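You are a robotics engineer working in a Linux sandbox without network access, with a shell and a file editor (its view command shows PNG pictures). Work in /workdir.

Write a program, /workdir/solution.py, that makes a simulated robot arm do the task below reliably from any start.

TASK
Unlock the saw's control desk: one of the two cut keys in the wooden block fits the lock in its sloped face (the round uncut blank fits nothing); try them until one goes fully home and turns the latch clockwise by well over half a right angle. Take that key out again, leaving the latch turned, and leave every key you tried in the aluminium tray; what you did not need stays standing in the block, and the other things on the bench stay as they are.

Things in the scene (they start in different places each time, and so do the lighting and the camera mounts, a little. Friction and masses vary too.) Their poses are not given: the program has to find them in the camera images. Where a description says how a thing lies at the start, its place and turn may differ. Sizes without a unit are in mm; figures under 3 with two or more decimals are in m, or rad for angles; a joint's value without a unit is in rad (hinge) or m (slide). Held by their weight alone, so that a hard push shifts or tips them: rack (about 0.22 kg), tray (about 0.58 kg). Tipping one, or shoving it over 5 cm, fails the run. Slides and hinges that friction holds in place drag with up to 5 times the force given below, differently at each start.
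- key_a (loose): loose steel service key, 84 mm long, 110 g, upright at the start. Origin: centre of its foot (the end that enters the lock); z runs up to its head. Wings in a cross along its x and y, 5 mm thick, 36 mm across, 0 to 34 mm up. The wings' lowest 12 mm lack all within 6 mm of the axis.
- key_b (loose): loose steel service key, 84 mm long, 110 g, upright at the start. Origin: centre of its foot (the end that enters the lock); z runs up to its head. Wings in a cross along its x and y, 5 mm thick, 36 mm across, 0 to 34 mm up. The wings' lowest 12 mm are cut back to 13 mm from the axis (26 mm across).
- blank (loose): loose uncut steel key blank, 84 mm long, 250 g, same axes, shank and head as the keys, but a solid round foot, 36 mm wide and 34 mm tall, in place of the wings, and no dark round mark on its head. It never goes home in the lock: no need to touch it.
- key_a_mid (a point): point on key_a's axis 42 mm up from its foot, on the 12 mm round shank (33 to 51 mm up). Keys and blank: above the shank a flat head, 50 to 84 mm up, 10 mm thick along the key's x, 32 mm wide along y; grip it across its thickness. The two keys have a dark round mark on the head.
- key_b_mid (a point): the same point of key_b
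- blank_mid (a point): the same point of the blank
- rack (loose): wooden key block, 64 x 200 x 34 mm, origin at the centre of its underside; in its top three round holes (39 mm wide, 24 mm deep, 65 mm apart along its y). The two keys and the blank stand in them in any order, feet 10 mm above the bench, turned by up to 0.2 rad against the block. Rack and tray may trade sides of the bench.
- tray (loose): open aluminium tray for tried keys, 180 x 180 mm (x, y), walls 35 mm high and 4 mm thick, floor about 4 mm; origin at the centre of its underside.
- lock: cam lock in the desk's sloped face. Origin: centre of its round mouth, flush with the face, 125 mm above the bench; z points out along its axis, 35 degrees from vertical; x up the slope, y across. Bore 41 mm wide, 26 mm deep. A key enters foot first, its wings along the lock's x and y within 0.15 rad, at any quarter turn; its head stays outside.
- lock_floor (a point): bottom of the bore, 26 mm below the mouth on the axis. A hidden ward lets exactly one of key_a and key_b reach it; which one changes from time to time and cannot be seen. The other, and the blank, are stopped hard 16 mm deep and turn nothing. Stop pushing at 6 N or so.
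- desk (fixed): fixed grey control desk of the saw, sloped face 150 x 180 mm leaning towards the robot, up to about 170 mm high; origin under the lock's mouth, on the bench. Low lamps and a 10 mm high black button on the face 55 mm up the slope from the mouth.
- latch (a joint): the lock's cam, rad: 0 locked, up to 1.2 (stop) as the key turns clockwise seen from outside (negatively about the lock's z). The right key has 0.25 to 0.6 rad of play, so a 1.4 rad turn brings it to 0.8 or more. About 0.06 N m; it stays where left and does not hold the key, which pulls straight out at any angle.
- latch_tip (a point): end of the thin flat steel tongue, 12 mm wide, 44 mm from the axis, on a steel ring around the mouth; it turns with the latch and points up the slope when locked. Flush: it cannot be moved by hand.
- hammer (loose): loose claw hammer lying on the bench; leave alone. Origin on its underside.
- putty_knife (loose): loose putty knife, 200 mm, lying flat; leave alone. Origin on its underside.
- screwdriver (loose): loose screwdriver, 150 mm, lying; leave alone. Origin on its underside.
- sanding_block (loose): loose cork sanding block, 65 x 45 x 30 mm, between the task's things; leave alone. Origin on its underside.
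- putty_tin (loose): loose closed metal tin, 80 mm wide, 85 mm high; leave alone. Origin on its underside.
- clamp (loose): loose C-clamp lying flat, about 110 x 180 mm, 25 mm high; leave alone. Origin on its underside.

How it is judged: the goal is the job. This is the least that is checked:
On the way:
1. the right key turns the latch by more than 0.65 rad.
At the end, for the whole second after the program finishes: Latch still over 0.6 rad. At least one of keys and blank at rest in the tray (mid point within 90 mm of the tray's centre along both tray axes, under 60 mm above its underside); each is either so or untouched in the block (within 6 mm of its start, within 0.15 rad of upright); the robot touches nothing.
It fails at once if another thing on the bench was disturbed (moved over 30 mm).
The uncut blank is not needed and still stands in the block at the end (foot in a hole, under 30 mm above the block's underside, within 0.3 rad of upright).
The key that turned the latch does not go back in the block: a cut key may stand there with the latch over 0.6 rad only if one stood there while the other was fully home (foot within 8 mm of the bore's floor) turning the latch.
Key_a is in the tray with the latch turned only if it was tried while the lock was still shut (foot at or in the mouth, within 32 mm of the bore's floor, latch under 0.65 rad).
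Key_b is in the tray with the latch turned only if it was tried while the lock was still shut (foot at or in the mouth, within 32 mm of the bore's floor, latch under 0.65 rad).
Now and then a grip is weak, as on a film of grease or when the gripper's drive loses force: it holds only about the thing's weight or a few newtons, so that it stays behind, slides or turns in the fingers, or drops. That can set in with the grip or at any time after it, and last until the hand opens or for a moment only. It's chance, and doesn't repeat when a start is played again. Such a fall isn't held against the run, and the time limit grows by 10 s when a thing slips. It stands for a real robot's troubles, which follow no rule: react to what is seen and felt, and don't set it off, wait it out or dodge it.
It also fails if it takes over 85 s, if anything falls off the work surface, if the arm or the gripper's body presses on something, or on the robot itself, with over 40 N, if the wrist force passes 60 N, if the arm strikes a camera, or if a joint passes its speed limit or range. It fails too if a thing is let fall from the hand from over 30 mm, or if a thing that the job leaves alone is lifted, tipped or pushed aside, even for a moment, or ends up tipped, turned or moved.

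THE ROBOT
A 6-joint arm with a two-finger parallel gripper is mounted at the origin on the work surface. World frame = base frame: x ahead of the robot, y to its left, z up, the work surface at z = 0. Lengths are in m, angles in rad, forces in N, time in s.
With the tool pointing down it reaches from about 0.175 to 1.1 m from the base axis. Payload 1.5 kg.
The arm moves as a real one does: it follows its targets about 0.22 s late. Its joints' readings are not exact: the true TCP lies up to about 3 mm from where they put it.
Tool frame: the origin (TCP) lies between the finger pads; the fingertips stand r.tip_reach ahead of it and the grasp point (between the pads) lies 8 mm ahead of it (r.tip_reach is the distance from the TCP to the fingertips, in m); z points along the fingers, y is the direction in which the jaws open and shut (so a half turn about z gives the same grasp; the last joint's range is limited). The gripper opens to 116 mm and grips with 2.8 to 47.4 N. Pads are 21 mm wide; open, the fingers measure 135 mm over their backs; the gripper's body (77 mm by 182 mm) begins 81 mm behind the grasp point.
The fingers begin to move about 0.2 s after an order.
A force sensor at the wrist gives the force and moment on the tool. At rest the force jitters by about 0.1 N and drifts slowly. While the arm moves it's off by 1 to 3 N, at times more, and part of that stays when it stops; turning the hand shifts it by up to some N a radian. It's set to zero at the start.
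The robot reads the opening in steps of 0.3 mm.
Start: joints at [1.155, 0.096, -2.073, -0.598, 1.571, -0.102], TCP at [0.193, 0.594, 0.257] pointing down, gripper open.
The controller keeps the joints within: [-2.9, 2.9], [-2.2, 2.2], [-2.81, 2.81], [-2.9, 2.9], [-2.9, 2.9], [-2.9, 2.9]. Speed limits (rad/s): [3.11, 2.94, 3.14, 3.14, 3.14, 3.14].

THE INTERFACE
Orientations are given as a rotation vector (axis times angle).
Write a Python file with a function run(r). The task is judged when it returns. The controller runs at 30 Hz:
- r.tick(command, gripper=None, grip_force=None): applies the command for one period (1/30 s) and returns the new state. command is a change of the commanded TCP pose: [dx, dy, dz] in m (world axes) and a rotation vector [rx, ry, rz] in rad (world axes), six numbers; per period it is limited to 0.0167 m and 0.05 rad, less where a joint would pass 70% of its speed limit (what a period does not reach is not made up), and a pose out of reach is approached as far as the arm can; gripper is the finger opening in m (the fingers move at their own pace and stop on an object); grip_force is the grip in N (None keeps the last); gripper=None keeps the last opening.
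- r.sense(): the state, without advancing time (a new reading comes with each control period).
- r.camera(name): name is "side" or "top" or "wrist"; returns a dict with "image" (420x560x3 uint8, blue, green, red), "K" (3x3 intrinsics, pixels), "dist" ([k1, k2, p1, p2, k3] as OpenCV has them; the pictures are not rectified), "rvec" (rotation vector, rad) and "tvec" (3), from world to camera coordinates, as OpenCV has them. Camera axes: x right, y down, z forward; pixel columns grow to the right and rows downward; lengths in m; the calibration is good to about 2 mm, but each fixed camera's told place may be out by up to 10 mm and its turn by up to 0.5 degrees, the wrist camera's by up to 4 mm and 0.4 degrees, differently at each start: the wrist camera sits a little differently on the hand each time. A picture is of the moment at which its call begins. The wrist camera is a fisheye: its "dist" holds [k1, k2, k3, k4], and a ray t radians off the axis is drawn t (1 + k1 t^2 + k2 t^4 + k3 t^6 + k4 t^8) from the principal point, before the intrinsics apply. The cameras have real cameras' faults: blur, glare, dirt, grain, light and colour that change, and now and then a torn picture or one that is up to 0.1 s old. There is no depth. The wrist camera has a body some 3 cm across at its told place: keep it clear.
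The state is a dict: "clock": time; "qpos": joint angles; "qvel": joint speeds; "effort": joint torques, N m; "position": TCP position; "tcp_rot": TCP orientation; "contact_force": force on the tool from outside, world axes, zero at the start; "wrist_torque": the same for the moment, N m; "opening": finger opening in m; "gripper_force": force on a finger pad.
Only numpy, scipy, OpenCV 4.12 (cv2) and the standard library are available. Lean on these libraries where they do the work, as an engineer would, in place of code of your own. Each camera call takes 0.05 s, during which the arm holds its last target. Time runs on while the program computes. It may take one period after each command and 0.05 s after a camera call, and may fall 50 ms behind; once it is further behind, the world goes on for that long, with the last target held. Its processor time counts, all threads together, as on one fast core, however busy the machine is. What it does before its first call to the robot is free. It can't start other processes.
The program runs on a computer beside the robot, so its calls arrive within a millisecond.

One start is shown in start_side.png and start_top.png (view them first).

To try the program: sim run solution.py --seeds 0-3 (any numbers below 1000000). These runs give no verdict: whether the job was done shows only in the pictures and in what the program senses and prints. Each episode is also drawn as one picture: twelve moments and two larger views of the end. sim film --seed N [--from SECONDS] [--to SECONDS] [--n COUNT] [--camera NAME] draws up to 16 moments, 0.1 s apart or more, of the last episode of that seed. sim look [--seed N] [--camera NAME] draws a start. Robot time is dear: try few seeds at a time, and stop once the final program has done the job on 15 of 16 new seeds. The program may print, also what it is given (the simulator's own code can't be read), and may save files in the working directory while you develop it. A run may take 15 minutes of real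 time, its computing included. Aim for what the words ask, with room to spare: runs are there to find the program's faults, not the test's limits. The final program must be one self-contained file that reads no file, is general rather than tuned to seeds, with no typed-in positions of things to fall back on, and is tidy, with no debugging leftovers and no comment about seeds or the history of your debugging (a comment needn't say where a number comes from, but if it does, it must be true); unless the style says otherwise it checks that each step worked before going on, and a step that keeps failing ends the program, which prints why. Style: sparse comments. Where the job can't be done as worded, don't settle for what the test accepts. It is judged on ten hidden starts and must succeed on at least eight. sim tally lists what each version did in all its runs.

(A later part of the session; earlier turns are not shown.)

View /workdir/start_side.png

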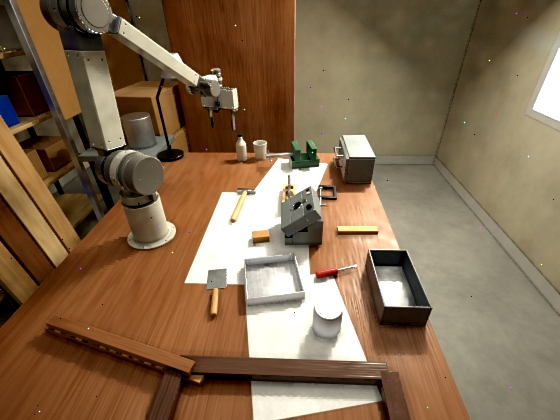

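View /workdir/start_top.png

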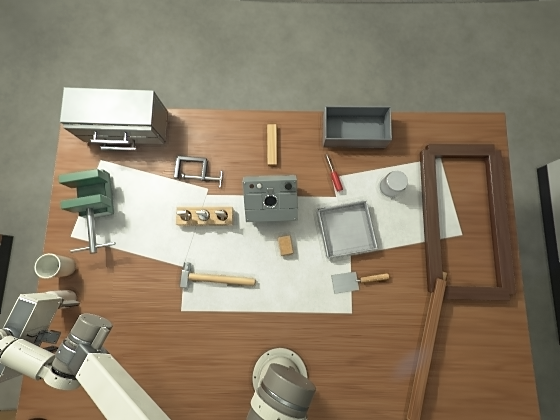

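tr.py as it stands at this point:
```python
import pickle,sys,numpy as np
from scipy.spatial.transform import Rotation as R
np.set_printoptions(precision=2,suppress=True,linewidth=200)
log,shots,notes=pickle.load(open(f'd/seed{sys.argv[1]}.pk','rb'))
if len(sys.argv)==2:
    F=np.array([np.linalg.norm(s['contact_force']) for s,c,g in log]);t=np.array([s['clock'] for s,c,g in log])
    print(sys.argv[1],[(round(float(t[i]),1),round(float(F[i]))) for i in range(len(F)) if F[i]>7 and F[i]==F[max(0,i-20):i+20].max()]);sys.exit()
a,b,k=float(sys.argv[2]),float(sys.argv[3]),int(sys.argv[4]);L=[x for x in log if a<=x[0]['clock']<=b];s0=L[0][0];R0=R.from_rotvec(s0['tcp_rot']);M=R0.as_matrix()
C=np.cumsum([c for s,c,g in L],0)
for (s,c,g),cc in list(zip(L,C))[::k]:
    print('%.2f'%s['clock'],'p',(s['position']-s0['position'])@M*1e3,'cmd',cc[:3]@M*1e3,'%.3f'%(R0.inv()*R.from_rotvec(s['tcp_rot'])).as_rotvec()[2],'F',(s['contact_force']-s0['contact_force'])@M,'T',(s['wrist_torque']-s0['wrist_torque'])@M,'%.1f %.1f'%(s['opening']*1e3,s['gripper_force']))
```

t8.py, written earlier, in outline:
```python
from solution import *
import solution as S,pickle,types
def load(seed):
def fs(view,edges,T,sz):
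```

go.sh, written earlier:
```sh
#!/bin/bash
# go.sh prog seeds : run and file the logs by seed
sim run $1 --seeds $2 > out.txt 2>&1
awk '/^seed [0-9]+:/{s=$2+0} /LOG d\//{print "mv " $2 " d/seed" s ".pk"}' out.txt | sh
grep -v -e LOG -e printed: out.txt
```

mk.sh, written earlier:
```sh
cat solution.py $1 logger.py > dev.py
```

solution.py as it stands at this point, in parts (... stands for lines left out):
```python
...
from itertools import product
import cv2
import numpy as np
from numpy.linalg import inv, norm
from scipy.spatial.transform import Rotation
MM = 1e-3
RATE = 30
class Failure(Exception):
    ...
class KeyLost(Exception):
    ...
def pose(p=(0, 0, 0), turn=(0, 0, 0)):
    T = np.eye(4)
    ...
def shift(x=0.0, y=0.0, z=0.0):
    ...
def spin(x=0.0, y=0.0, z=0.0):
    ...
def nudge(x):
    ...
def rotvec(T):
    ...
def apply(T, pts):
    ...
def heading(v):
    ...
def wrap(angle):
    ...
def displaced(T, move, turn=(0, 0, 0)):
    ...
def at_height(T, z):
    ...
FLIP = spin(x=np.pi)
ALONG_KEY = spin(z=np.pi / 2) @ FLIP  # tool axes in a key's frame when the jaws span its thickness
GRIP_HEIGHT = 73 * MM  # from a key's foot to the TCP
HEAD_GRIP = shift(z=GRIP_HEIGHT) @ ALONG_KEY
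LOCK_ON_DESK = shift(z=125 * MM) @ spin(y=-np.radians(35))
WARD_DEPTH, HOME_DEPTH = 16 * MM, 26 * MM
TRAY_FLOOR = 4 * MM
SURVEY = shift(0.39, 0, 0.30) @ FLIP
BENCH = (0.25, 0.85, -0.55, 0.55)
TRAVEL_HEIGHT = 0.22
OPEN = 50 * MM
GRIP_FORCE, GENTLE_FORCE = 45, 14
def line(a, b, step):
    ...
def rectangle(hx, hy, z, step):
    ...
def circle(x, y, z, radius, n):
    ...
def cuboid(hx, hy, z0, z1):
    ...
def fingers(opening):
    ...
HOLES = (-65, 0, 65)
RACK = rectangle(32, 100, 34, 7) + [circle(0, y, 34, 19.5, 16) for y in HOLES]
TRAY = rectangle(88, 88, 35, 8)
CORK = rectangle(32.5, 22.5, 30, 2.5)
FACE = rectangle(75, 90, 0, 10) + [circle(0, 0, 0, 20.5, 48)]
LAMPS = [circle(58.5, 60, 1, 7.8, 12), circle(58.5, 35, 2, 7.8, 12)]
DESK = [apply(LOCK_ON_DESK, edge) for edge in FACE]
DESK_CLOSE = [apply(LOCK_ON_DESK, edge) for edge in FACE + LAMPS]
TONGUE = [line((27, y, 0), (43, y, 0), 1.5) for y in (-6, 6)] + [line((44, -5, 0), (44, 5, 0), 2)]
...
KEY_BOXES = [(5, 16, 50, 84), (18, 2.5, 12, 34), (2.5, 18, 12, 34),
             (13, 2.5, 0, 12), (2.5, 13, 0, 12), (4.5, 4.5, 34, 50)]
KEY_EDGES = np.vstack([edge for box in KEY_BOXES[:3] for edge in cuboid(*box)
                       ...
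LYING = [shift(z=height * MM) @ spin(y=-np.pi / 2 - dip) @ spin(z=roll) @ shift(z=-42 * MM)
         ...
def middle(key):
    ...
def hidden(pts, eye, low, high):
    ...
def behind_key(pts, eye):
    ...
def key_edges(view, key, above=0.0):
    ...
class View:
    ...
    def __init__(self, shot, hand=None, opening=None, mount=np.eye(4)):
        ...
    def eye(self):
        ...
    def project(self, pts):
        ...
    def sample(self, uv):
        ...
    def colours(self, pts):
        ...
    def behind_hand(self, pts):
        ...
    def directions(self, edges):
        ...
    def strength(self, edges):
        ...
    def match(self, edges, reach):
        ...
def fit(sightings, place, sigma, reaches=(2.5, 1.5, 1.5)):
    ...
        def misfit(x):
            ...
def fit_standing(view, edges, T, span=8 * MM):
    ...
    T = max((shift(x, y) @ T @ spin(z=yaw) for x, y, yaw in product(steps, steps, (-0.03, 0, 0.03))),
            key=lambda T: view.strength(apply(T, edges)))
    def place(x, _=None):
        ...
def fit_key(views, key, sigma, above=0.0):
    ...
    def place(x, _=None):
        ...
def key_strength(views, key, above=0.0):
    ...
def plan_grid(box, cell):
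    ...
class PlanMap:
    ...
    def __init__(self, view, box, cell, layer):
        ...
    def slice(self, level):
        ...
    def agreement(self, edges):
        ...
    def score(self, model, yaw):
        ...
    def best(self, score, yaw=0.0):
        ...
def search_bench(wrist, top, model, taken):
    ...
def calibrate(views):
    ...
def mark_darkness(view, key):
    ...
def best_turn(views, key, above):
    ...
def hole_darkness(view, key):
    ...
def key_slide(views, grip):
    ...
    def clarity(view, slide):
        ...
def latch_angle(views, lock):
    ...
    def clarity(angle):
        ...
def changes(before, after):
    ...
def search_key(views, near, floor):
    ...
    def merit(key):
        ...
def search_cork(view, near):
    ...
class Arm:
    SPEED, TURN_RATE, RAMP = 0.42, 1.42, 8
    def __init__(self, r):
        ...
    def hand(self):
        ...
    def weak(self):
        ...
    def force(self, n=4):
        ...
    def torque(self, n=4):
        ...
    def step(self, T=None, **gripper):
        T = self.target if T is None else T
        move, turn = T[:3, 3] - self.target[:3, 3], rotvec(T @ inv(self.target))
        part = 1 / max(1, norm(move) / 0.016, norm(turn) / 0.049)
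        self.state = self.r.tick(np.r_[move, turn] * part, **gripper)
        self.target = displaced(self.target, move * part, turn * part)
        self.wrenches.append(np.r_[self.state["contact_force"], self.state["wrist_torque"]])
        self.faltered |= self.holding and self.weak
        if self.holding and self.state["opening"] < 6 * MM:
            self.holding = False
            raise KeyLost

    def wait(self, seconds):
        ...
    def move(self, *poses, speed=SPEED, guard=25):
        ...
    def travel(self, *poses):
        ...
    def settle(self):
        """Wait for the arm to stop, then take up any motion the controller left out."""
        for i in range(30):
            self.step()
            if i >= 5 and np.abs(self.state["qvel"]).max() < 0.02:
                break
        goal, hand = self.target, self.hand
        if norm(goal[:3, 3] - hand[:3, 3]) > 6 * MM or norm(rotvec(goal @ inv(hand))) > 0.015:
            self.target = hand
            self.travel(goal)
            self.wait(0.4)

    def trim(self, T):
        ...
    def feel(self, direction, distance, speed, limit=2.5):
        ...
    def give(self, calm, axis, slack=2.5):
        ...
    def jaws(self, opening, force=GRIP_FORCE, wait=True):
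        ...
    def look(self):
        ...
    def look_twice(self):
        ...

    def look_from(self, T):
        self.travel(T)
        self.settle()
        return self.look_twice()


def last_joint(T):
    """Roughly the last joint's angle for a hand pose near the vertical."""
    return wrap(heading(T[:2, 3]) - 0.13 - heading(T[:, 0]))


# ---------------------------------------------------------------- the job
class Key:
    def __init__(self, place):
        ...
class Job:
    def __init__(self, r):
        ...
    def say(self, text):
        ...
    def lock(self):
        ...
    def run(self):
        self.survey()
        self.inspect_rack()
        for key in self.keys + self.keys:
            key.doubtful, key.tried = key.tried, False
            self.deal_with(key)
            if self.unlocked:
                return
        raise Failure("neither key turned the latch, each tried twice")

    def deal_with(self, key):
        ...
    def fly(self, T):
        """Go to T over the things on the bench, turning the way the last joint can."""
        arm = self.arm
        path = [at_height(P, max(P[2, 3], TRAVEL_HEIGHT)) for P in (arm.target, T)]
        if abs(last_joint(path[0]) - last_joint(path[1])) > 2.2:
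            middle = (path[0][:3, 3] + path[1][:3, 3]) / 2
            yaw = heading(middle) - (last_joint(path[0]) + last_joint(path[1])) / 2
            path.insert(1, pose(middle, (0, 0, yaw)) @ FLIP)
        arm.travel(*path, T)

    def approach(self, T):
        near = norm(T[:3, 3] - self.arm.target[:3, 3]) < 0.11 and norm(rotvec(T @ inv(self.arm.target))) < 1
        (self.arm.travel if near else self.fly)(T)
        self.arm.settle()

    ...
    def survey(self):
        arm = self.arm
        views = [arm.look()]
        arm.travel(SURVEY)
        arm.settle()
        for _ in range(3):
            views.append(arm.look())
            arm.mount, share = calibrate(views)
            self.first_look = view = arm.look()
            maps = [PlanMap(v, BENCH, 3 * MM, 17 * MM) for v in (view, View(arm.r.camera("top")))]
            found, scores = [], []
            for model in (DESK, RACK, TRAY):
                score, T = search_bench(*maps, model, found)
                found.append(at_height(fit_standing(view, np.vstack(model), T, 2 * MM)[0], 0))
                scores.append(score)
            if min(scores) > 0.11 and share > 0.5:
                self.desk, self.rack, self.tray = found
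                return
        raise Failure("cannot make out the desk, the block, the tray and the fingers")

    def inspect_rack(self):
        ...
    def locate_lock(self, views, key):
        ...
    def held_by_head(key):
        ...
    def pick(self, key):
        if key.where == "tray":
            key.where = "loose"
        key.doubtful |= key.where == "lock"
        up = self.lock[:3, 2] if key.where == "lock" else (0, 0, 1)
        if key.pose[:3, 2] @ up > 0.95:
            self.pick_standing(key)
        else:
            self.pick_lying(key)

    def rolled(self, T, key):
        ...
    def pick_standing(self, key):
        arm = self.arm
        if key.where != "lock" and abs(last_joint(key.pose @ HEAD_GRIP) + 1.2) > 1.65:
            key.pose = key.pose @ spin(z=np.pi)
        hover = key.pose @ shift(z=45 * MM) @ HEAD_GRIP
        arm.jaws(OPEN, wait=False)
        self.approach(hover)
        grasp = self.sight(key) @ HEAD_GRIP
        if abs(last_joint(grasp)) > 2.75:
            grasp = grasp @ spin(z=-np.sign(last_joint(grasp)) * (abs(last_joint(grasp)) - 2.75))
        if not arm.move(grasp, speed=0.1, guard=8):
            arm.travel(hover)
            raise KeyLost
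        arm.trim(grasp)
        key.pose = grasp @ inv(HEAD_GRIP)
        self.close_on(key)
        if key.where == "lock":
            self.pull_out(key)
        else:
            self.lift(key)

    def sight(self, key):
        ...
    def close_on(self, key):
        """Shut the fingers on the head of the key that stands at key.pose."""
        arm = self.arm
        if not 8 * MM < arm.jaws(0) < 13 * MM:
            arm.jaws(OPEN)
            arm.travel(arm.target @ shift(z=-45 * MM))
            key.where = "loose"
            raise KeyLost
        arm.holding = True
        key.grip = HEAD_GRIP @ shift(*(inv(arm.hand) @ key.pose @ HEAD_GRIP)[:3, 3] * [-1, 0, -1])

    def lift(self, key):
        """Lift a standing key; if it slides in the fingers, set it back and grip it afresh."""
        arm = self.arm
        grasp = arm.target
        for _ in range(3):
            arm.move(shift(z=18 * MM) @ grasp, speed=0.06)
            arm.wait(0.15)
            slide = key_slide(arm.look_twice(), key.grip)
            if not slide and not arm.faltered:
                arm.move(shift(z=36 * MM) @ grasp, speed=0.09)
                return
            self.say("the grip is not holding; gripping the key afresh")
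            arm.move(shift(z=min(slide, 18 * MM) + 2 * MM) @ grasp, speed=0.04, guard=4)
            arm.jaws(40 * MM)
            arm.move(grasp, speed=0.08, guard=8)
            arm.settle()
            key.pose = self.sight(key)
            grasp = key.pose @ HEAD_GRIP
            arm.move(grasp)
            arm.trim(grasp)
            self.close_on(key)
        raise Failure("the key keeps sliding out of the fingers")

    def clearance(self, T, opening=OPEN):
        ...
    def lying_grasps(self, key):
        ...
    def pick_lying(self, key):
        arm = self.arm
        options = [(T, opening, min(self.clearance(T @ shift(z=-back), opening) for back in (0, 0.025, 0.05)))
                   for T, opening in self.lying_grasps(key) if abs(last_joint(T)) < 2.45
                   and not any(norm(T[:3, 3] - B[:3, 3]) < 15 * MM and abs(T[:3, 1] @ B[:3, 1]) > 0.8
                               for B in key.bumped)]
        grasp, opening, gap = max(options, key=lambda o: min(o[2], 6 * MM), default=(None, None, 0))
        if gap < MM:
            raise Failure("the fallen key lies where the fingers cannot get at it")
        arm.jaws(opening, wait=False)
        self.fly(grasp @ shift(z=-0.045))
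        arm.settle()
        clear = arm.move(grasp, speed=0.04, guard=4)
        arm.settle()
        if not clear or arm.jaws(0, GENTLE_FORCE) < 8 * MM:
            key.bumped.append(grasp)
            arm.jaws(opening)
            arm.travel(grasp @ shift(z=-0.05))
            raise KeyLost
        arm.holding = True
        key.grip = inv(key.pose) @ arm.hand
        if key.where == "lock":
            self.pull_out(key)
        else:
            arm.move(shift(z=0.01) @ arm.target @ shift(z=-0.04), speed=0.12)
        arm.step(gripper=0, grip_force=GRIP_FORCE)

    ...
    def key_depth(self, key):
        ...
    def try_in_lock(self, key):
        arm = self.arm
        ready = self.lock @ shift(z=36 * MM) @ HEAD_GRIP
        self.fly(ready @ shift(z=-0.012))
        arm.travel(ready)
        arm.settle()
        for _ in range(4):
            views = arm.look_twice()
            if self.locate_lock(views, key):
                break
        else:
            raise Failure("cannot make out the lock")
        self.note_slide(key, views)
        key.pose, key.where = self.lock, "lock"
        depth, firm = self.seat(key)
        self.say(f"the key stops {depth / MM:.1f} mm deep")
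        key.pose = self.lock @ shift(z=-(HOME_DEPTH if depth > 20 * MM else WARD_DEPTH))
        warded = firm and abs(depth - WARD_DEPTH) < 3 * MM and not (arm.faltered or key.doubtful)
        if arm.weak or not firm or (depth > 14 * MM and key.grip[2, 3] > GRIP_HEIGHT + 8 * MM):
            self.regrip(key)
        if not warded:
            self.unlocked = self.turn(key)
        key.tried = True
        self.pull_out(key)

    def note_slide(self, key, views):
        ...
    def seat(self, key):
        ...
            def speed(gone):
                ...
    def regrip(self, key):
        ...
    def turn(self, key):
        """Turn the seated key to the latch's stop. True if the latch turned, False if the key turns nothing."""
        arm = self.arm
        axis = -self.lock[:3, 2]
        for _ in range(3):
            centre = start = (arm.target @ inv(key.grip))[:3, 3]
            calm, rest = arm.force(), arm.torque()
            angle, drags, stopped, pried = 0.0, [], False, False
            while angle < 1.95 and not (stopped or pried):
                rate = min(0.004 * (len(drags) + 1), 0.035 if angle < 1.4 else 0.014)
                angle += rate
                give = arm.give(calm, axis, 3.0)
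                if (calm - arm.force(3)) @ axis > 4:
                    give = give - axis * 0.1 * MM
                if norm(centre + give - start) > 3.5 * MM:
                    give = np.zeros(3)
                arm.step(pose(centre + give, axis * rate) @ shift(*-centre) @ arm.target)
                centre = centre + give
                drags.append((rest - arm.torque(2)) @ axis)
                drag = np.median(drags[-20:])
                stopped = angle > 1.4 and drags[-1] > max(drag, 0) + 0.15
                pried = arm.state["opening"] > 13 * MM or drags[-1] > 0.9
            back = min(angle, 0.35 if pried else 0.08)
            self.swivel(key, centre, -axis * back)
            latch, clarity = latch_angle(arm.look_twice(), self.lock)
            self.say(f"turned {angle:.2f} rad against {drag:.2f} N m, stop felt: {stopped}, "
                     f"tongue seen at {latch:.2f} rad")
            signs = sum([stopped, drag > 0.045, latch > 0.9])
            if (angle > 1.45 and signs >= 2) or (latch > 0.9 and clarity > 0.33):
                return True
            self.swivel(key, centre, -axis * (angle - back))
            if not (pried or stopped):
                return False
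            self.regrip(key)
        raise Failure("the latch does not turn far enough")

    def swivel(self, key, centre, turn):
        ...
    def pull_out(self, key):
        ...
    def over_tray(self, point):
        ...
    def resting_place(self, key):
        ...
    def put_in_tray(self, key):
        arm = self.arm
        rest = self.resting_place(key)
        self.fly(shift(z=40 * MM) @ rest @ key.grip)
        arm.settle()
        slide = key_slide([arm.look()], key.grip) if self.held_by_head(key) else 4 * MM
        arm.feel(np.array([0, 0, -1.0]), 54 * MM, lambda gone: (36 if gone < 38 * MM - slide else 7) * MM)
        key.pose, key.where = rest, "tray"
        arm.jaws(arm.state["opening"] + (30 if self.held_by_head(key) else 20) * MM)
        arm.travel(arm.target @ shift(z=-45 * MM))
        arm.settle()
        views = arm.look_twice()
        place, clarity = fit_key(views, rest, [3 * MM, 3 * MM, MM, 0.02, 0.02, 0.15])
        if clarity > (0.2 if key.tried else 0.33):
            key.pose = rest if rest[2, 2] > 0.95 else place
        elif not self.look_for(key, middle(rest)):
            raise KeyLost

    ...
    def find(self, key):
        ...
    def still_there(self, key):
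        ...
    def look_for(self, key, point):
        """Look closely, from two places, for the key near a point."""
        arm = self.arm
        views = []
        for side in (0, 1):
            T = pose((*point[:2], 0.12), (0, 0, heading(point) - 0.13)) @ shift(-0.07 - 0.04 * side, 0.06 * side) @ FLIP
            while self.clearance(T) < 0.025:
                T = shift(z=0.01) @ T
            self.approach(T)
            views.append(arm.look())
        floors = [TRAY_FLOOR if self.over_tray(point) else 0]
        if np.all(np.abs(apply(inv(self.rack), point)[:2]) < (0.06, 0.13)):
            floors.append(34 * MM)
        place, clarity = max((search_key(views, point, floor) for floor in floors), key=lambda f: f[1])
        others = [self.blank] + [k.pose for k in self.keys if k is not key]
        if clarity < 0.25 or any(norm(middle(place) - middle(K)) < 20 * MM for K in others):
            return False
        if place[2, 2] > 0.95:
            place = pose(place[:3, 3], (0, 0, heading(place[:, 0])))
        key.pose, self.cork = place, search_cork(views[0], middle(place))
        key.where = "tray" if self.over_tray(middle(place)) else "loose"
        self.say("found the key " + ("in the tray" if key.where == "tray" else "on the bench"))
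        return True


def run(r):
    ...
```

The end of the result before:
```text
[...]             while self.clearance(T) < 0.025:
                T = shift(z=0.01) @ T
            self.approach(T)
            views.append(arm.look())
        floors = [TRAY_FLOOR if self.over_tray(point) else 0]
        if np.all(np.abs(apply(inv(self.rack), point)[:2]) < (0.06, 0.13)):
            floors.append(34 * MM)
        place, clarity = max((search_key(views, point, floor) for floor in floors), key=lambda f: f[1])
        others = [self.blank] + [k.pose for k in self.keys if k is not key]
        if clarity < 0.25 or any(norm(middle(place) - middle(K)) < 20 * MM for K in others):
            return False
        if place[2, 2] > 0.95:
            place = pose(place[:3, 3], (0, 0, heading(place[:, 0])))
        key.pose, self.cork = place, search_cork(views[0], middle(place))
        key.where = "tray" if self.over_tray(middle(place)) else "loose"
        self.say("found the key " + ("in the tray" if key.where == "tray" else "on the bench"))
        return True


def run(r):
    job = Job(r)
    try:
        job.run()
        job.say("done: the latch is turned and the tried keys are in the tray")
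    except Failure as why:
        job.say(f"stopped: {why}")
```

```bash
cd /workdir; cat > e11.py <<'E'
exec(open('ed.py').read())
rep('''            key.where = "loose"
            raise KeyLost
        arm.holding''','''            raise KeyLost
        arm.holding''')
rep('''        grasp = arm.target
        for _ in range(3):''','''        grasp = arm.target
        for _ in range(5):''')
rep('''            middle = (path[0][:3, 3] + path[1][:3, 3]) / 2
            yaw = heading(middle) - (last_joint(path[0]) + last_joint(path[1])) / 2
            path.insert(1, pose(middle, (0, 0, yaw)) @ FLIP)''','''            halfway = (path[0][:3, 3] + path[1][:3, 3]) / 2
            yaw = arm_heading(halfway) - (last_joint(path[0]) + last_joint(path[1])) / 2
            path.insert(1, pose(halfway, (0, 0, yaw)) @ FLIP)''')
rep('''def last_joint(T):''','''def arm_heading(point):
    """Roughly the first joint's angle with the TCP at a point; the hand sits to one side of the arm."""
    return heading(point) - 0.13


def last_joint(T):''')
rep("wrap(heading(T[:2, 3]) - 0.13 - heading(T[:, 0]))","wrap(arm_heading(T[:2, 3]) - heading(T[:, 0]))")
rep('''        for side in (0, 1):
            T = pose((*point[:2], 0.12), (0, 0, heading(point) - 0.13)) @ shift(-0.07 - 0.04 * side, 0.06 * side) @ FLIP
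''','''        for offset in (shift(-0.07, 0), shift(-0.11, 0.06)):
            T = pose((*point[:2], 0.12), (0, 0, arm_heading(point))) @ offset @ FLIP
''')
rep("abs(last_joint(key.pose @ HEAD_GRIP) + 1.2) > 1.65","not -2.85 < last_joint(key.pose @ HEAD_GRIP) < 0.45")
rep('''        self.close_on(key)
        raise Failure("the key keeps''','''        self.close_on(key)
        raise Failure("the key keeps''') if 0 else 0
rep("        for key in self.keys + self.keys:\n","        for key in self.keys * 2:  # a second round, in case the right key was misjudged\n")
rep('''        """Turn the seated key to the latch's stop.''','''        """Turn the seated key to the latch's stop.''')
save()
E
python3 e11.py; cat >> fault.py <<'E'
_run1=run
def run(r):
    J=[];init=Job.__init__
    def i2(s,*a): init(s,*a);J.append(s)
    Job.__init__=i2
    _run1(r);j=J[0];j.arm.holding=False
    if j.arm.state['clock']<72:
        j.approach(j.rack@shift(0,-0.082,0.135)@ALONG_KEY);R,q=fit_standing(j.arm.look(),np.vstack(RACK),j.rack)
        print('rack moved',np.round((inv(j.rack)@R)[:3,3]*1e3,1),round(heading((inv(j.rack)@R)[:,0]),3))
E
sh mk.sh fault.py; touch faults/a_drop_0.75_try_in_lock;  ./go.sh dev.py 4 | grep -v -e drawn; ./go.sh dev.py 22-25 | grep -v drawn
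```

```text
seed 4: ran (73.85 s, 2.35 s of it while the program computed)
  peaks (forces smoothed over 0.04 s; joint_speed as a share of its limit): {'wrist_N': 11.94, 'joint_speed': 0.59}
    FAULT ['a', 'drop', '0.75', 'try_in_lock']
      6.3 s  the blank stands in hole 2 from the robot's right
     11.9 s  the key is not where it should be
     16.4 s  found the key on the bench
     44.0 s  found the key in the tray
     49.4 s  the grip is not holding; gripping the key afresh
     62.2 s  the key stops 27.4 mm deep
     65.8 s  turned 1.95 rad against 0.40 N m, stop felt: False, tongue seen at 1.12 rad
     72.5 s  done: the latch is turned and the tried keys are in the tray
1 run
seed 22: ran (32.42 s, 0.52 s of it while the program computed)
  peaks (forces smoothed over 0.04 s; joint_speed as a share of its limit): {'wrist_N': 7.84, 'joint_speed': 0.69}
    FAULT None
      6.8 s  the blank stands in hole 1 from the robot's right
     18.2 s  the key stops 26.2 mm deep
     21.3 s  turned 1.77 rad against 0.21 N m, stop felt: True, tongue seen at 1.18 rad
     28.1 s  done: the latch is turned and the tried keys are in the tray
    rack moved [-1.   0.9 -0. ] -0.001
seed 23: ran (32.39 s, 0.53 s of it while the program computed)
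  peaks (forces smoothed over 0.04 s; joint_speed as a share of its limit): {'wrist_N': 15.33, 'joint_speed': 0.61}
    FAULT None
      6.1 s  the blank stands in hole 1 from the robot's right
     17.8 s  the key stops 26.3 mm deep
     22.0 s  turned 1.95 rad against 0.22 N m, stop felt: False, tongue seen at 1.26 rad
     28.5 s  done: the latch is turned and the tried keys are in the tray
    rack moved [-0.1  0.4 -0. ] 0.002
seed 24: ran (31.54 s, 0.57 s of it while the program computed)
  peaks (forces smoothed over 0.04 s; joint_speed as a share of its limit): {'wrist_N': 9.86, 'joint_speed': 0.61}
    FAULT None
      5.9 s  the blank stands in hole 2 from the robot's right
     17.8 s  the key stops 27.1 mm deep
     21.0 s  turned 1.80 rad against 0.26 N m, stop felt: True, tongue seen at 1.16 rad
     27.9 s  done: the latch is turned and the tried keys are in the tray
    rack moved [-0.   0.6 -0. ] 0.0
seed 25: ran (32.42 s, 0.59 s of it while the program computed)
  peaks (forces smoothed over 0.04 s; joint_speed as a share of its limit): {'wrist_N': 10.93, 'joint_speed': 0.57}
    FAULT None
      6.2 s  the blank stands in hole 2 from the robot's right
     18.1 s  the key stops 26.9 mm deep
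     21.7 s  turned 1.95 rad against 0.20 N m, stop felt: False, tongue seen at 1.26 rad
     28.5 s  done: the latch is turned and the tried keys are in the tray
    rack moved [-0.4  0.6  0. ] -0.002
4 run
```

```bash
cd /workdir; python3 tr.py 23 17.85 22 5 | cut -c1-150;  python3 tr.py 25 18.15 21.7 5| cut -c1-150
```

```text
17.86 p [0. 0. 0.] cmd [-0.  0. -0.] 0.000 F [0. 0. 0.] T [0. 0. 0.] 9.7 45.0
18.02 p [ 0.02  1.42 -1.5 ] cmd [-0.    0.02 -0.  ] 0.009 F [0.3  0.58 0.42] T [-0.02  0.   -0.02] 9.7 45.0
18.19 p [ 0.3   1.85 -2.05] cmd [-0.01  0.06 -0.  ] 0.077 F [ 0.24 -1.08  0.85] T [ 0.46  0.09 -0.03] 9.7 45.0
18.36 p [ 0.64  1.8  -2.04] cmd [-0.02  0.1  -0.  ] 0.209 F [-0.12 -2.72 -0.81] T [ 0.55  0.05 -0.05] 9.7 45.0
18.52 p [ 0.98  0.98 -1.97] cmd [-0.04  0.13 -0.  ] 0.372 F [ 2.47 -2.49 -0.59] T [ 1.01  0.55 -0.07] 9.7 45.1
18.69 p [ 1.07  0.7  -1.96] cmd [-0.07  0.16 -0.  ] 0.543 F [ 2.39 -2.42 -1.95] T [ 0.68  0.59 -0.13] 9.7 45.0
18.86 p [ 0.87  0.82 -1.94] cmd [-0.1   0.19 -0.  ] 0.717 F [-0.19 -0.25 -1.15] T [ 0.3   0.47 -0.14] 9.7 45.0
19.02 p [ 0.7   1.17 -2.16] cmd [-0.13  0.21 -0.  ] 0.892 F [-0.21 -2.45  1.1 ] T [ 0.68  0.37 -0.15] 9.7 45.0
19.19 p [ 1.38  1.34 -2.58] cmd [-0.17  0.23 -0.  ] 1.067 F [ 2.88 -3.82  0.35] T [ 1.    1.25 -0.16] 9.7 45.1
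19.36 p [ 1.88  1.03 -2.9 ] cmd [-0.1   0.13 -0.  ] 1.241 F [ 4.49 -5.14  2.35] T [ 1.2   1.74 -0.18] 9.7 45.2
19.52 p [ 1.78  1.31 -2.99] cmd [ 0.08 -0.06  0.  ] 1.377 F [ 2.13 -3.18  2.34] T [ 0.95  1.06 -0.17] 9.7 45.1
19.69 p [ 1.74  1.61 -3.14] cmd [ 0.07 -0.08  0.  ] 1.470 F [ 0.73 -3.83  1.41] T [ 0.84  0.76 -0.15] 9.7 45.0
19.86 p [ 1.71  1.77 -3.19] cmd [ 0.06 -0.09  0.  ] 1.546 F [ 0.61 -3.93  0.99] T [ 0.81  0.85 -0.16] 9.7 45.0
20.02 p [ 1.69  1.76 -3.17] cmd [ 0.05 -0.11  0.  ] 1.617 F [ 1.36 -5.11  0.62] T [ 1.05  0.88 -0.2 ] 9.7 45.0
20.19 p [ 1.56  1.77 -3.13] cmd [ 0.09 -0.32  0.  ] 1.688 F [ 0.25 -6.11 -2.22] T [ 1.25  0.79 -0.24] 9.7 45.0
20.36 p [ 1.32  1.63 -3.17] cmd [ 0.1  -0.47  0.  ] 1.758 F [-0.95 -3.65  1.03] T [ 0.78  0.69 -0.25] 9.7 45.1
20.52 p [ 1.07  1.68 -3.19] cmd [ 0.08 -0.49  0.  ] 1.828 F [-0.75 -3.01  0.23] T [ 0.66  0.52 -0.22] 9.7 45.0
20.69 p [ 0.87  1.76 -3.2 ] cmd [ 0.08 -0.49  0.  ] 1.895 F [-1.17 -3.49  0.82] T [ 0.66  0.42 -0.3 ] 9.7 45.1
20.86 p [ 0.73  1.53 -3.2 ] cmd [ 0.09 -0.49  0.  ] 1.913 F [ 1.32 -1.06  3.86] T [-0.01  1.09 -0.3 ] 9.7 45.1
21.02 p [ 0.6   1.3  -3.17] cmd [ 0.09 -0.49  0.  ] 1.891 F [3.27 1.48 1.6 ] T [-0.58  1.5  -0.16] 9.7 45.1
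21.19 p [ 0.6   1.27 -3.17] cmd [ 0.09 -0.49  0.  ] 1.877 F [3.31 0.94 0.8 ] T [-0.55  1.51 -0.14] 9.7 45.1
21.36 p [ 0.59  1.26 -3.17] cmd [-0.9  -1.    0.42] 1.873 F [2.93 1.29 0.3 ] T [-0.54  1.51 -0.11] 9.7 45.1
21.52 p [ 0.47  1.28 -3.17] cmd [-3.36 -2.3   1.45] 1.871 F [5.28 1.38 0.53] T [-0.49  2.03 -0.15] 9.7 45.2
21.69 p [ 0.17  1.28 -3.17] cmd [-3.86 -2.56  1.66] 1.869 F [ 8.36  0.59 -0.06] T [-0.35  2.87 -0.19] 9.7 45.3
21.86 p [-0.06  1.22 -3.1 ] cmd [-3.86 -2.56  1.66] 1.868 F [ 9.82  1.06 -2.46] T [-0.49  3.23 -0.21] 9.7 45.5
18.16 p [0. 0. 0.] cmd [-0.  0.  0.] 0.000 F [0. 0. 0.] T [0. 0. 0.] 9.7 44.9
18.32 p [-0.01  1.44 -1.48] cmd [-0.    0.02  0.  ] 0.011 F [0.01 1.16 0.1 ] T [ 0.01  0.   -0.01] 9.7 44.9
18.49 p [-0.    1.7  -2.06] cmd [-0.01  0.06  0.  ] 0.078 F [ 0.95 -1.13  0.48] T [ 0.29  0.04 -0.01] 9.7 45.0
18.66 p [ 0.04  1.58 -2.11] cmd [-0.02  0.11  0.  ] 0.211 F [ 0.06 -2.78  0.73] T [ 0.66  0.26 -0.03] 9.7 45.0
18.82 p [ 0.15  0.77 -2.11] cmd [-0.04  0.13  0.  ] 0.374 F [ 2.23 -2.96  1.48] T [ 1.08  0.64 -0.05] 9.7 45.0
18.99 p [ 0.64  0.12 -1.97] cmd [0.04 0.06 0.  ] 0.545 F [ 6.07 -4.91  0.21] T [ 1.42  1.64 -0.1 ] 9.7 45.2
19.16 p [ 1.14 -0.55 -1.9 ] cmd [ 0.34 -0.21 -0.  ] 0.719 F [ 3.79 -3.45  1.92] T [ 1.09  1.28 -0.2 ] 9.7 45.2
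19.32 p [ 1.13 -0.28 -1.98] cmd [ 0.39 -0.27 -0.  ] 0.894 F [1.74 3.79 2.17] T [-0.72  0.79 -0.21] 9.7 45.0
19.49 p [ 1.17 -0.04 -2.11] cmd [ 0.43 -0.06  0.  ] 1.069 F [3.24 6.09 2.08] T [-1.7   0.85 -0.18] 9.7 45.0
19.66 p [ 1.08  0.15 -2.25] cmd [0.53 0.37 0.  ] 1.243 F [1.49 7.52 1.65] T [-1.97  0.64 -0.27] 9.7 45.0
19.82 p [ 0.77  0.29 -2.34] cmd [0.59 0.96 0.  ] 1.379 F [-0.28  9.86  2.79] T [-2.52  0.29 -0.26] 9.7 45.0
19.99 p [ 0.62  0.56 -2.58] cmd [0.58 1.72 0.01] 1.472 F [ 0.92 10.27  6.25] T [-2.61  0.17 -0.19] 9.7 45.0
20.16 p [ 0.57  1.08 -2.9 ] cmd [0.6  2.46 0.01] 1.548 F [-0.55  6.39  3.43] T [-1.7   0.13 -0.17] 9.7 45.0
20.32 p [ 0.58  1.42 -3.17] cmd [0.57 2.87 0.01] 1.620 F [0.33 4.22 3.56] T [-1.32  0.1  -0.17] 9.7 45.0
20.49 p [ 0.54  1.63 -3.2 ] cmd [0.55 3.12 0.01] 1.690 F [0.39 4.95 1.06] T [-1.23  0.03 -0.2 ] 9.7 45.0
20.66 p [ 0.4   1.71 -3.19] cmd [0.52 3.32 0.01] 1.760 F [-0.75  3.55  1.07] T [-1.15 -0.11 -0.24] 9.7 45.0
20.82 p [ 0.18  1.82 -3.18] cmd [0.47 3.48 0.01] 1.830 F [-1.84  3.23  1.67] T [-1.07 -0.35 -0.23] 9.7 45.0
20.99 p [-0.01  1.92 -3.18] cmd [0.45 3.53 0.01] 1.897 F [-2.33  3.62  0.44] T [-1.05 -0.57 -0.29] 9.7 45.0
21.16 p [-0.06  2.05 -3.1 ] cmd [0.46 3.53 0.01] 1.914 F [-3.48  1.85 -4.92] T [-0.66 -0.74 -0.32] 9.7 45.0
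21.32 p [-0.1   2.33 -2.98] cmd [0.46 3.53 0.01] 1.891 F [-4.02  1.2  -5.75] T [-0.5  -0.84 -0.17] 9.7 45.0
21.49 p [-0.11  2.43 -2.74] cmd [0.46 3.53 0.01] 1.877 F [-3.55  1.3  -5.36] T [-0.42 -0.8  -0.15] 9.7 45.0
```

```bash
cd /workdir; cat > e12.py <<'E'
exec(open('ed.py').read())
rep('''        """Wait for the arm to stop, then take up any motion the controller left out."""
''','')
rep('''        goal, hand = self.target, self.hand
        if norm(goal[:3, 3] - hand[:3, 3]) > 6 * MM or norm(rotvec(goal @ inv(hand))) > 0.015:''','''
    def arrive(self):
        """Settle in free air, and take up any motion that the controller left out."""
        self.settle()
        goal, hand = self.target, self.hand
        if norm(goal[:3, 3] - hand[:3, 3]) > 6 * MM or norm(rotvec(goal @ inv(hand))) > 0.02:''')
rep("self.travel(T)\n        self.settle()","self.travel(T)\n        self.arrive()")
rep("self.fly)(T)\n        self.arm.settle()","self.fly)(T)\n        self.arm.arrive()")
rep("arm.travel(SURVEY)\n        arm.settle()","arm.travel(SURVEY)\n        arm.arrive()")
rep("shift(z=-0.045))\n        arm.settle()","shift(z=-0.045))\n        arm.arrive()")
rep("arm.travel(ready)\n        arm.settle()","arm.travel(ready)\n        arm.arrive()")
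rep("rest @ key.grip)\n        arm.settle()","rest @ key.grip)\n        arm.arrive()")
rep('''            calm, rest = arm.force(), arm.torque()
''','''            calm, rest, seated = arm.force(), arm.torque(), self.key_depth(key)
''')
rep('''                    give = give - axis * 0.1 * MM
                if norm(centre + give - start) > 3.5 * MM:''','''                    give = give - axis * 0.1 * MM
                elif self.key_depth(key) < seated - MM:
                    give = give + axis * 0.08 * MM
                if norm(centre + give - start) > 4 * MM:''')
save()
E
python3 e12.py; sh mk.sh; ./go.sh dev.py 23,25 | grep -v drawn;  python3 tr.py 23 17.85 22 10 | cut -c1-150;
```

```text
seed 23: stopped at 85.00 s: out of time (85.0 s, 1.41 s of it while the program computed)
  peaks (forces smoothed over 0.04 s; joint_speed as a share of its limit): {'wrist_N': 27.82, 'joint_speed': 0.61}
      6.0 s  the blank stands in hole 1 from the robot's right
     18.0 s  the key stops 26.2 mm deep
     21.6 s  turned 1.95 rad against 0.19 N m, stop felt: False, tongue seen at 0.06 rad
     32.5 s  found the key in the tray
     46.0 s  the key stops 16.4 mm deep
     66.2 s  the key stops 20.7 mm deep
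     69.7 s  turned 1.95 rad against 0.05 N m, stop felt: False, tongue seen at 0.08 rad
     83.2 s  the grip is not holding; gripping the key afresh
seed 25: ran (29.62 s, 0.53 s of it while the program computed)
  peaks (forces smoothed over 0.04 s; joint_speed as a share of its limit): {'wrist_N': 10.32, 'joint_speed': 0.57}
      6.1 s  the blank stands in hole 2 from the robot's right
     17.8 s  the key stops 26.8 mm deep
     21.4 s  turned 1.95 rad against 0.22 N m, stop felt: False, tongue seen at 1.18 rad
     28.3 s  done: the latch is turned and the tried keys are in the tray
2 run
17.87 p [0. 0. 0.] cmd [ 0.  -0.  -0.2] 0.000 F [0. 0. 0.] T [0. 0. 0.] 9.7 45.0
18.20 p [ 0.04  1.99 -2.14] cmd [ 0.    0.01 -0.84] 0.009 F [ 0.44 -0.24  7.76] T [ 0.11  0.06 -0.  ] 9.7 45.0
18.53 p [ 0.57  1.85 -2.63] cmd [-0.02  0.08 -0.04] 0.209 F [0.01 0.7  7.94] T [ 0.08  0.06 -0.02] 9.7 45.0
18.87 p [ 1.06  1.   -2.52] cmd [-0.01  0.    0.76] 0.543 F [ 0.34 -2.21  6.37] T [ 0.79  0.59 -0.13] 9.7 45.1
19.20 p [ 1.18  1.31 -2.34] cmd [-0.07  0.02  1.56] 0.892 F [ 2.65 -0.13  7.  ] T [ 0.18  1.01 -0.09] 9.7 45.0
19.53 p [ 2.12  0.79 -1.6 ] cmd [ 0.21 -0.2   2.36] 1.240 F [ 3.06 -2.48  4.66] T [ 0.68  1.35 -0.23] 9.7 45.1
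19.87 p [ 1.81  1.15 -1.43] cmd [ 0.22 -0.24  2.92] 1.469 F [0.39 0.77 5.1 ] T [-0.42  0.69 -0.13] 9.7 45.0
20.20 p [ 1.75  1.3  -1.37] cmd [ 0.2  -0.25  2.92] 1.617 F [0.58 2.39 4.41] T [-0.77  0.77 -0.16] 9.7 45.0
20.53 p [ 1.42  1.32 -1.29] cmd [ 0.17 -0.25  2.92] 1.758 F [-0.7   1.59  3.94] T [-0.56  0.56 -0.23] 9.7 45.0
20.87 p [ 1.    1.41 -1.26] cmd [ 0.16 -0.26  2.92] 1.894 F [-1.42  0.97  4.22] T [-0.61  0.29 -0.33] 9.7 45.1
21.20 p [ 0.85  1.3  -0.92] cmd [ 0.17 -0.25  2.92] 1.891 F [-0.26  2.25  2.69] T [-1.03  0.77 -0.15] 9.7 45.1
21.63 p [ 0.85  1.12 -0.67] cmd [ 0.17 -0.25  2.92] 1.872 F [1.03 5.38 2.79] T [-1.7   0.98 -0.11] 9.7 45.1
21.97 p [ 0.52  0.93 -0.44] cmd [ 0.21 -0.29  2.92] 1.758 F [-0.88  6.4   7.06] T [-1.98  0.56 -0.06] 9.7 45.0
```

```bash
cd /workdir; cat > t16.py <<'E'
from t8 import *
np.set_printoptions(precision=0,suppress=True,linewidth=250)
ims=[];data=[]
g=np.stack(np.meshgrid(np.arange(60,-25,-.4),np.arange(25,-60,-.4),[0],indexing='ij'),-1)[:,:,0]*MM
for seed in [2,3,4,5,9,11,12,13,14,15,16,17,18,19,20,21,22,23,24,25]:
  log,V,T,(desk,rack,tray)=load(seed)
  for i in range(7,len(V)-1):
    v=V[i];rel=inv(desk@LOCK_ON_DESK)@v.hand
    if abs(rel[2,3]-.109)<.008 and norm(rel[:2,3])<.01 and T[i]-T[i-1]>1 and v.opening<.02:
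      desk=fit_standing(v,np.vstack(DESK_CLOSE),desk)[0];L=desk@LOCK_ON_DESK
    if rel[2,3]<.075 and norm(rel[:2,3])<.02 and T[i]-T[i-1]>1 and rel[1,0]<.5:
      data.append((seed,V[i:i+2],L));im=v.colours(apply(L,g));im=np.clip((im-im.mean())*2.5+128,0,255).astype(np.uint8)
      cv2.putText(im,'%d %.2f'%(seed,latch_angle(V[i:i+2],L)[0]),(3,15),0,.55,(0,0,255),2);ims.append(im)
pickle.dump(data,open('latch.pk','wb'))
while len(ims)%8: ims.append(ims[0]*0)
cv2.imwrite('m1.png',np.vstack([np.hstack(ims[i:i+8]) for i in range(0,len(ims),8)]))
E
python3 t16.py; cat > t17.py <<'E'
from solution import *
import pickle
A=np.arange(-.04,1.3,.02)
for seed,V,L in pickle.load(open('latch.pk','rb')):
    c=np.array([[np.mean([v.strength(apply(L@spin(z=-a),e)) for v in V]) for e in TONGUE] for a in A]);o=''
    for s in (c.mean(1),c[:,:2].mean(1),np.sqrt(c[:,0]*c[:,1])):
        o+=' | %.2f zero %.2f open %.2f'%(A[s.argmax()],s[A<.1].max(),s[A>.8].max())
    print(seed,o)
E
python3 t17.py
```

View /workdir/m1.png

```text
2  | 1.24 zero 0.12 open 0.49 | 1.24 zero 0.04 open 0.57 | 1.24 zero 0.02 open 0.57
3  | 1.26 zero 0.12 open 0.52 | 1.26 zero 0.04 open 0.57 | 1.26 zero 0.03 open 0.56
4  | 1.12 zero 0.04 open 0.66 | 1.12 zero 0.03 open 0.67 | 1.12 zero 0.01 open 0.67
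5  | 1.20 zero 0.07 open 0.40 | 1.20 zero 0.06 open 0.32 | 1.20 zero 0.05 open 0.26
9  | 0.04 zero 0.20 open 0.07 | 0.04 zero 0.26 open 0.09 | 0.04 zero 0.26 open 0.06
9  | 1.26 zero 0.11 open 0.28 | 1.26 zero 0.03 open 0.33 | 1.26 zero 0.03 open 0.31
11  | 0.04 zero 0.31 open 0.09 | 0.06 zero 0.38 open 0.11 | 0.06 zero 0.38 open 0.10
12  | 1.26 zero 0.05 open 0.19 | 1.26 zero 0.03 open 0.23 | 1.26 zero 0.02 open 0.23
13  | 1.28 zero 0.07 open 0.38 | 1.28 zero 0.02 open 0.39 | 1.26 zero 0.02 open 0.36
14  | 0.02 zero 0.24 open 0.08 | 0.02 zero 0.15 open 0.12 | 0.02 zero 0.12 open 0.10
14  | 1.16 zero 0.16 open 0.24 | 1.16 zero 0.01 open 0.32 | 1.16 zero 0.00 open 0.32
15  | 1.20 zero 0.14 open 0.26 | 1.20 zero 0.08 open 0.34 | 1.20 zero 0.03 open 0.31
16  | 1.26 zero 0.17 open 0.47 | 1.26 zero 0.03 open 0.48 | 1.26 zero 0.03 open 0.48
17  | 1.24 zero 0.03 open 0.43 | 1.24 zero 0.03 open 0.38 | 1.24 zero 0.03 open 0.34
18  | 1.22 zero 0.07 open 0.75 | 1.22 zero 0.08 open 0.78 | 1.22 zero 0.04 open 0.78
19  | 1.24 zero 0.13 open 0.47 | 1.26 zero 0.02 open 0.48 | 1.24 zero 0.01 open 0.48
20  | 1.20 zero 0.07 open 0.61 | 1.20 zero 0.07 open 0.60 | 1.20 zero 0.04 open 0.60
21  | 1.28 zero 0.21 open 0.50 | 1.28 zero 0.03 open 0.59 | 1.28 zero 0.00 open 0.57
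22  | 1.24 zero 0.19 open 0.40 | 1.24 zero 0.03 open 0.55 | 1.22 zero 0.03 open 0.50
23  | 1.28 zero 0.24 open 0.30 | 1.28 zero 0.03 open 0.34 | 1.28 zero 0.00 open 0.33
23  | 0.08 zero 0.24 open 0.23 | 1.14 zero 0.04 open 0.30 | 1.12 zero 0.04 open 0.28
24  | 1.14 zero 0.11 open 0.45 | 1.14 zero 0.03 open 0.54 | 1.14 zero 0.03 open 0.53
25  | 1.18 zero 0.12 open 0.22 | 1.26 zero 0.02 open 0.29 | 1.26 zero 0.01 open 0.28
```

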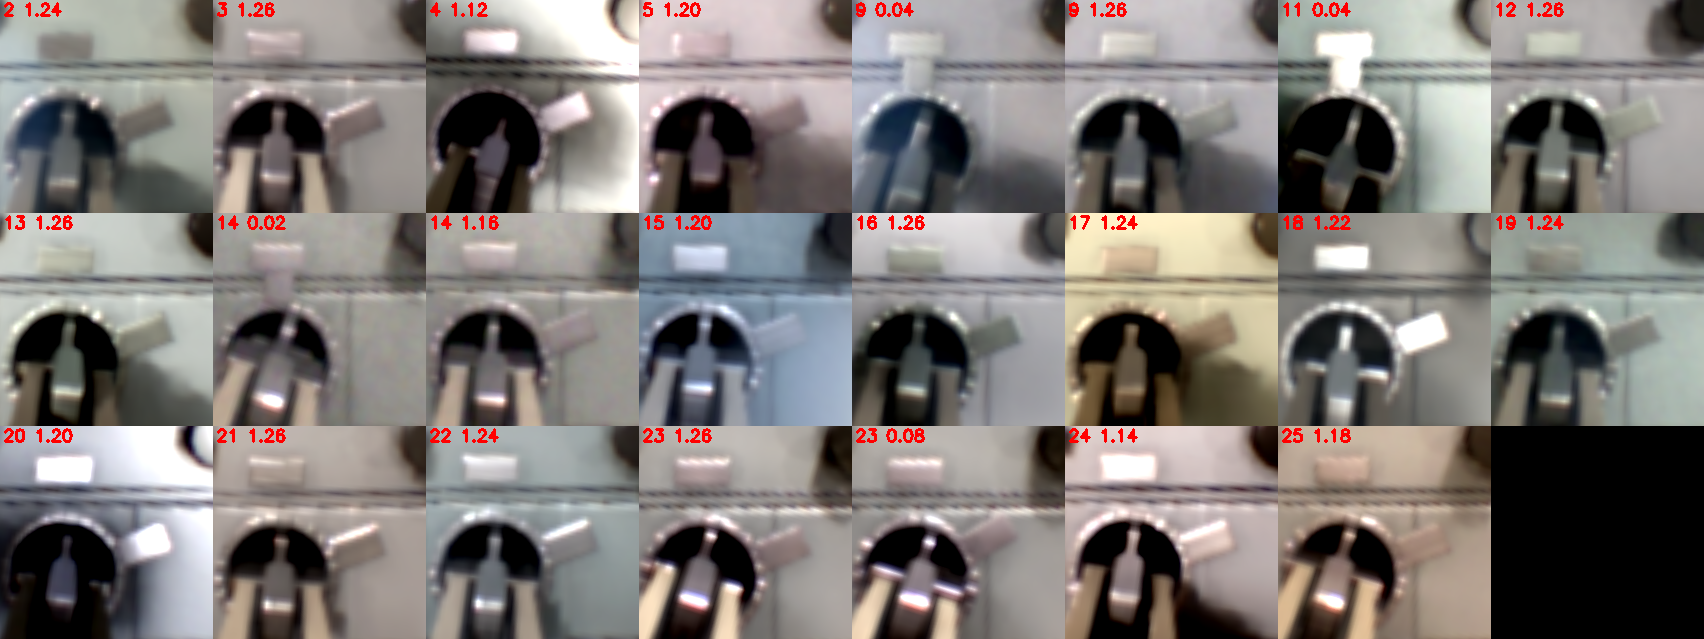

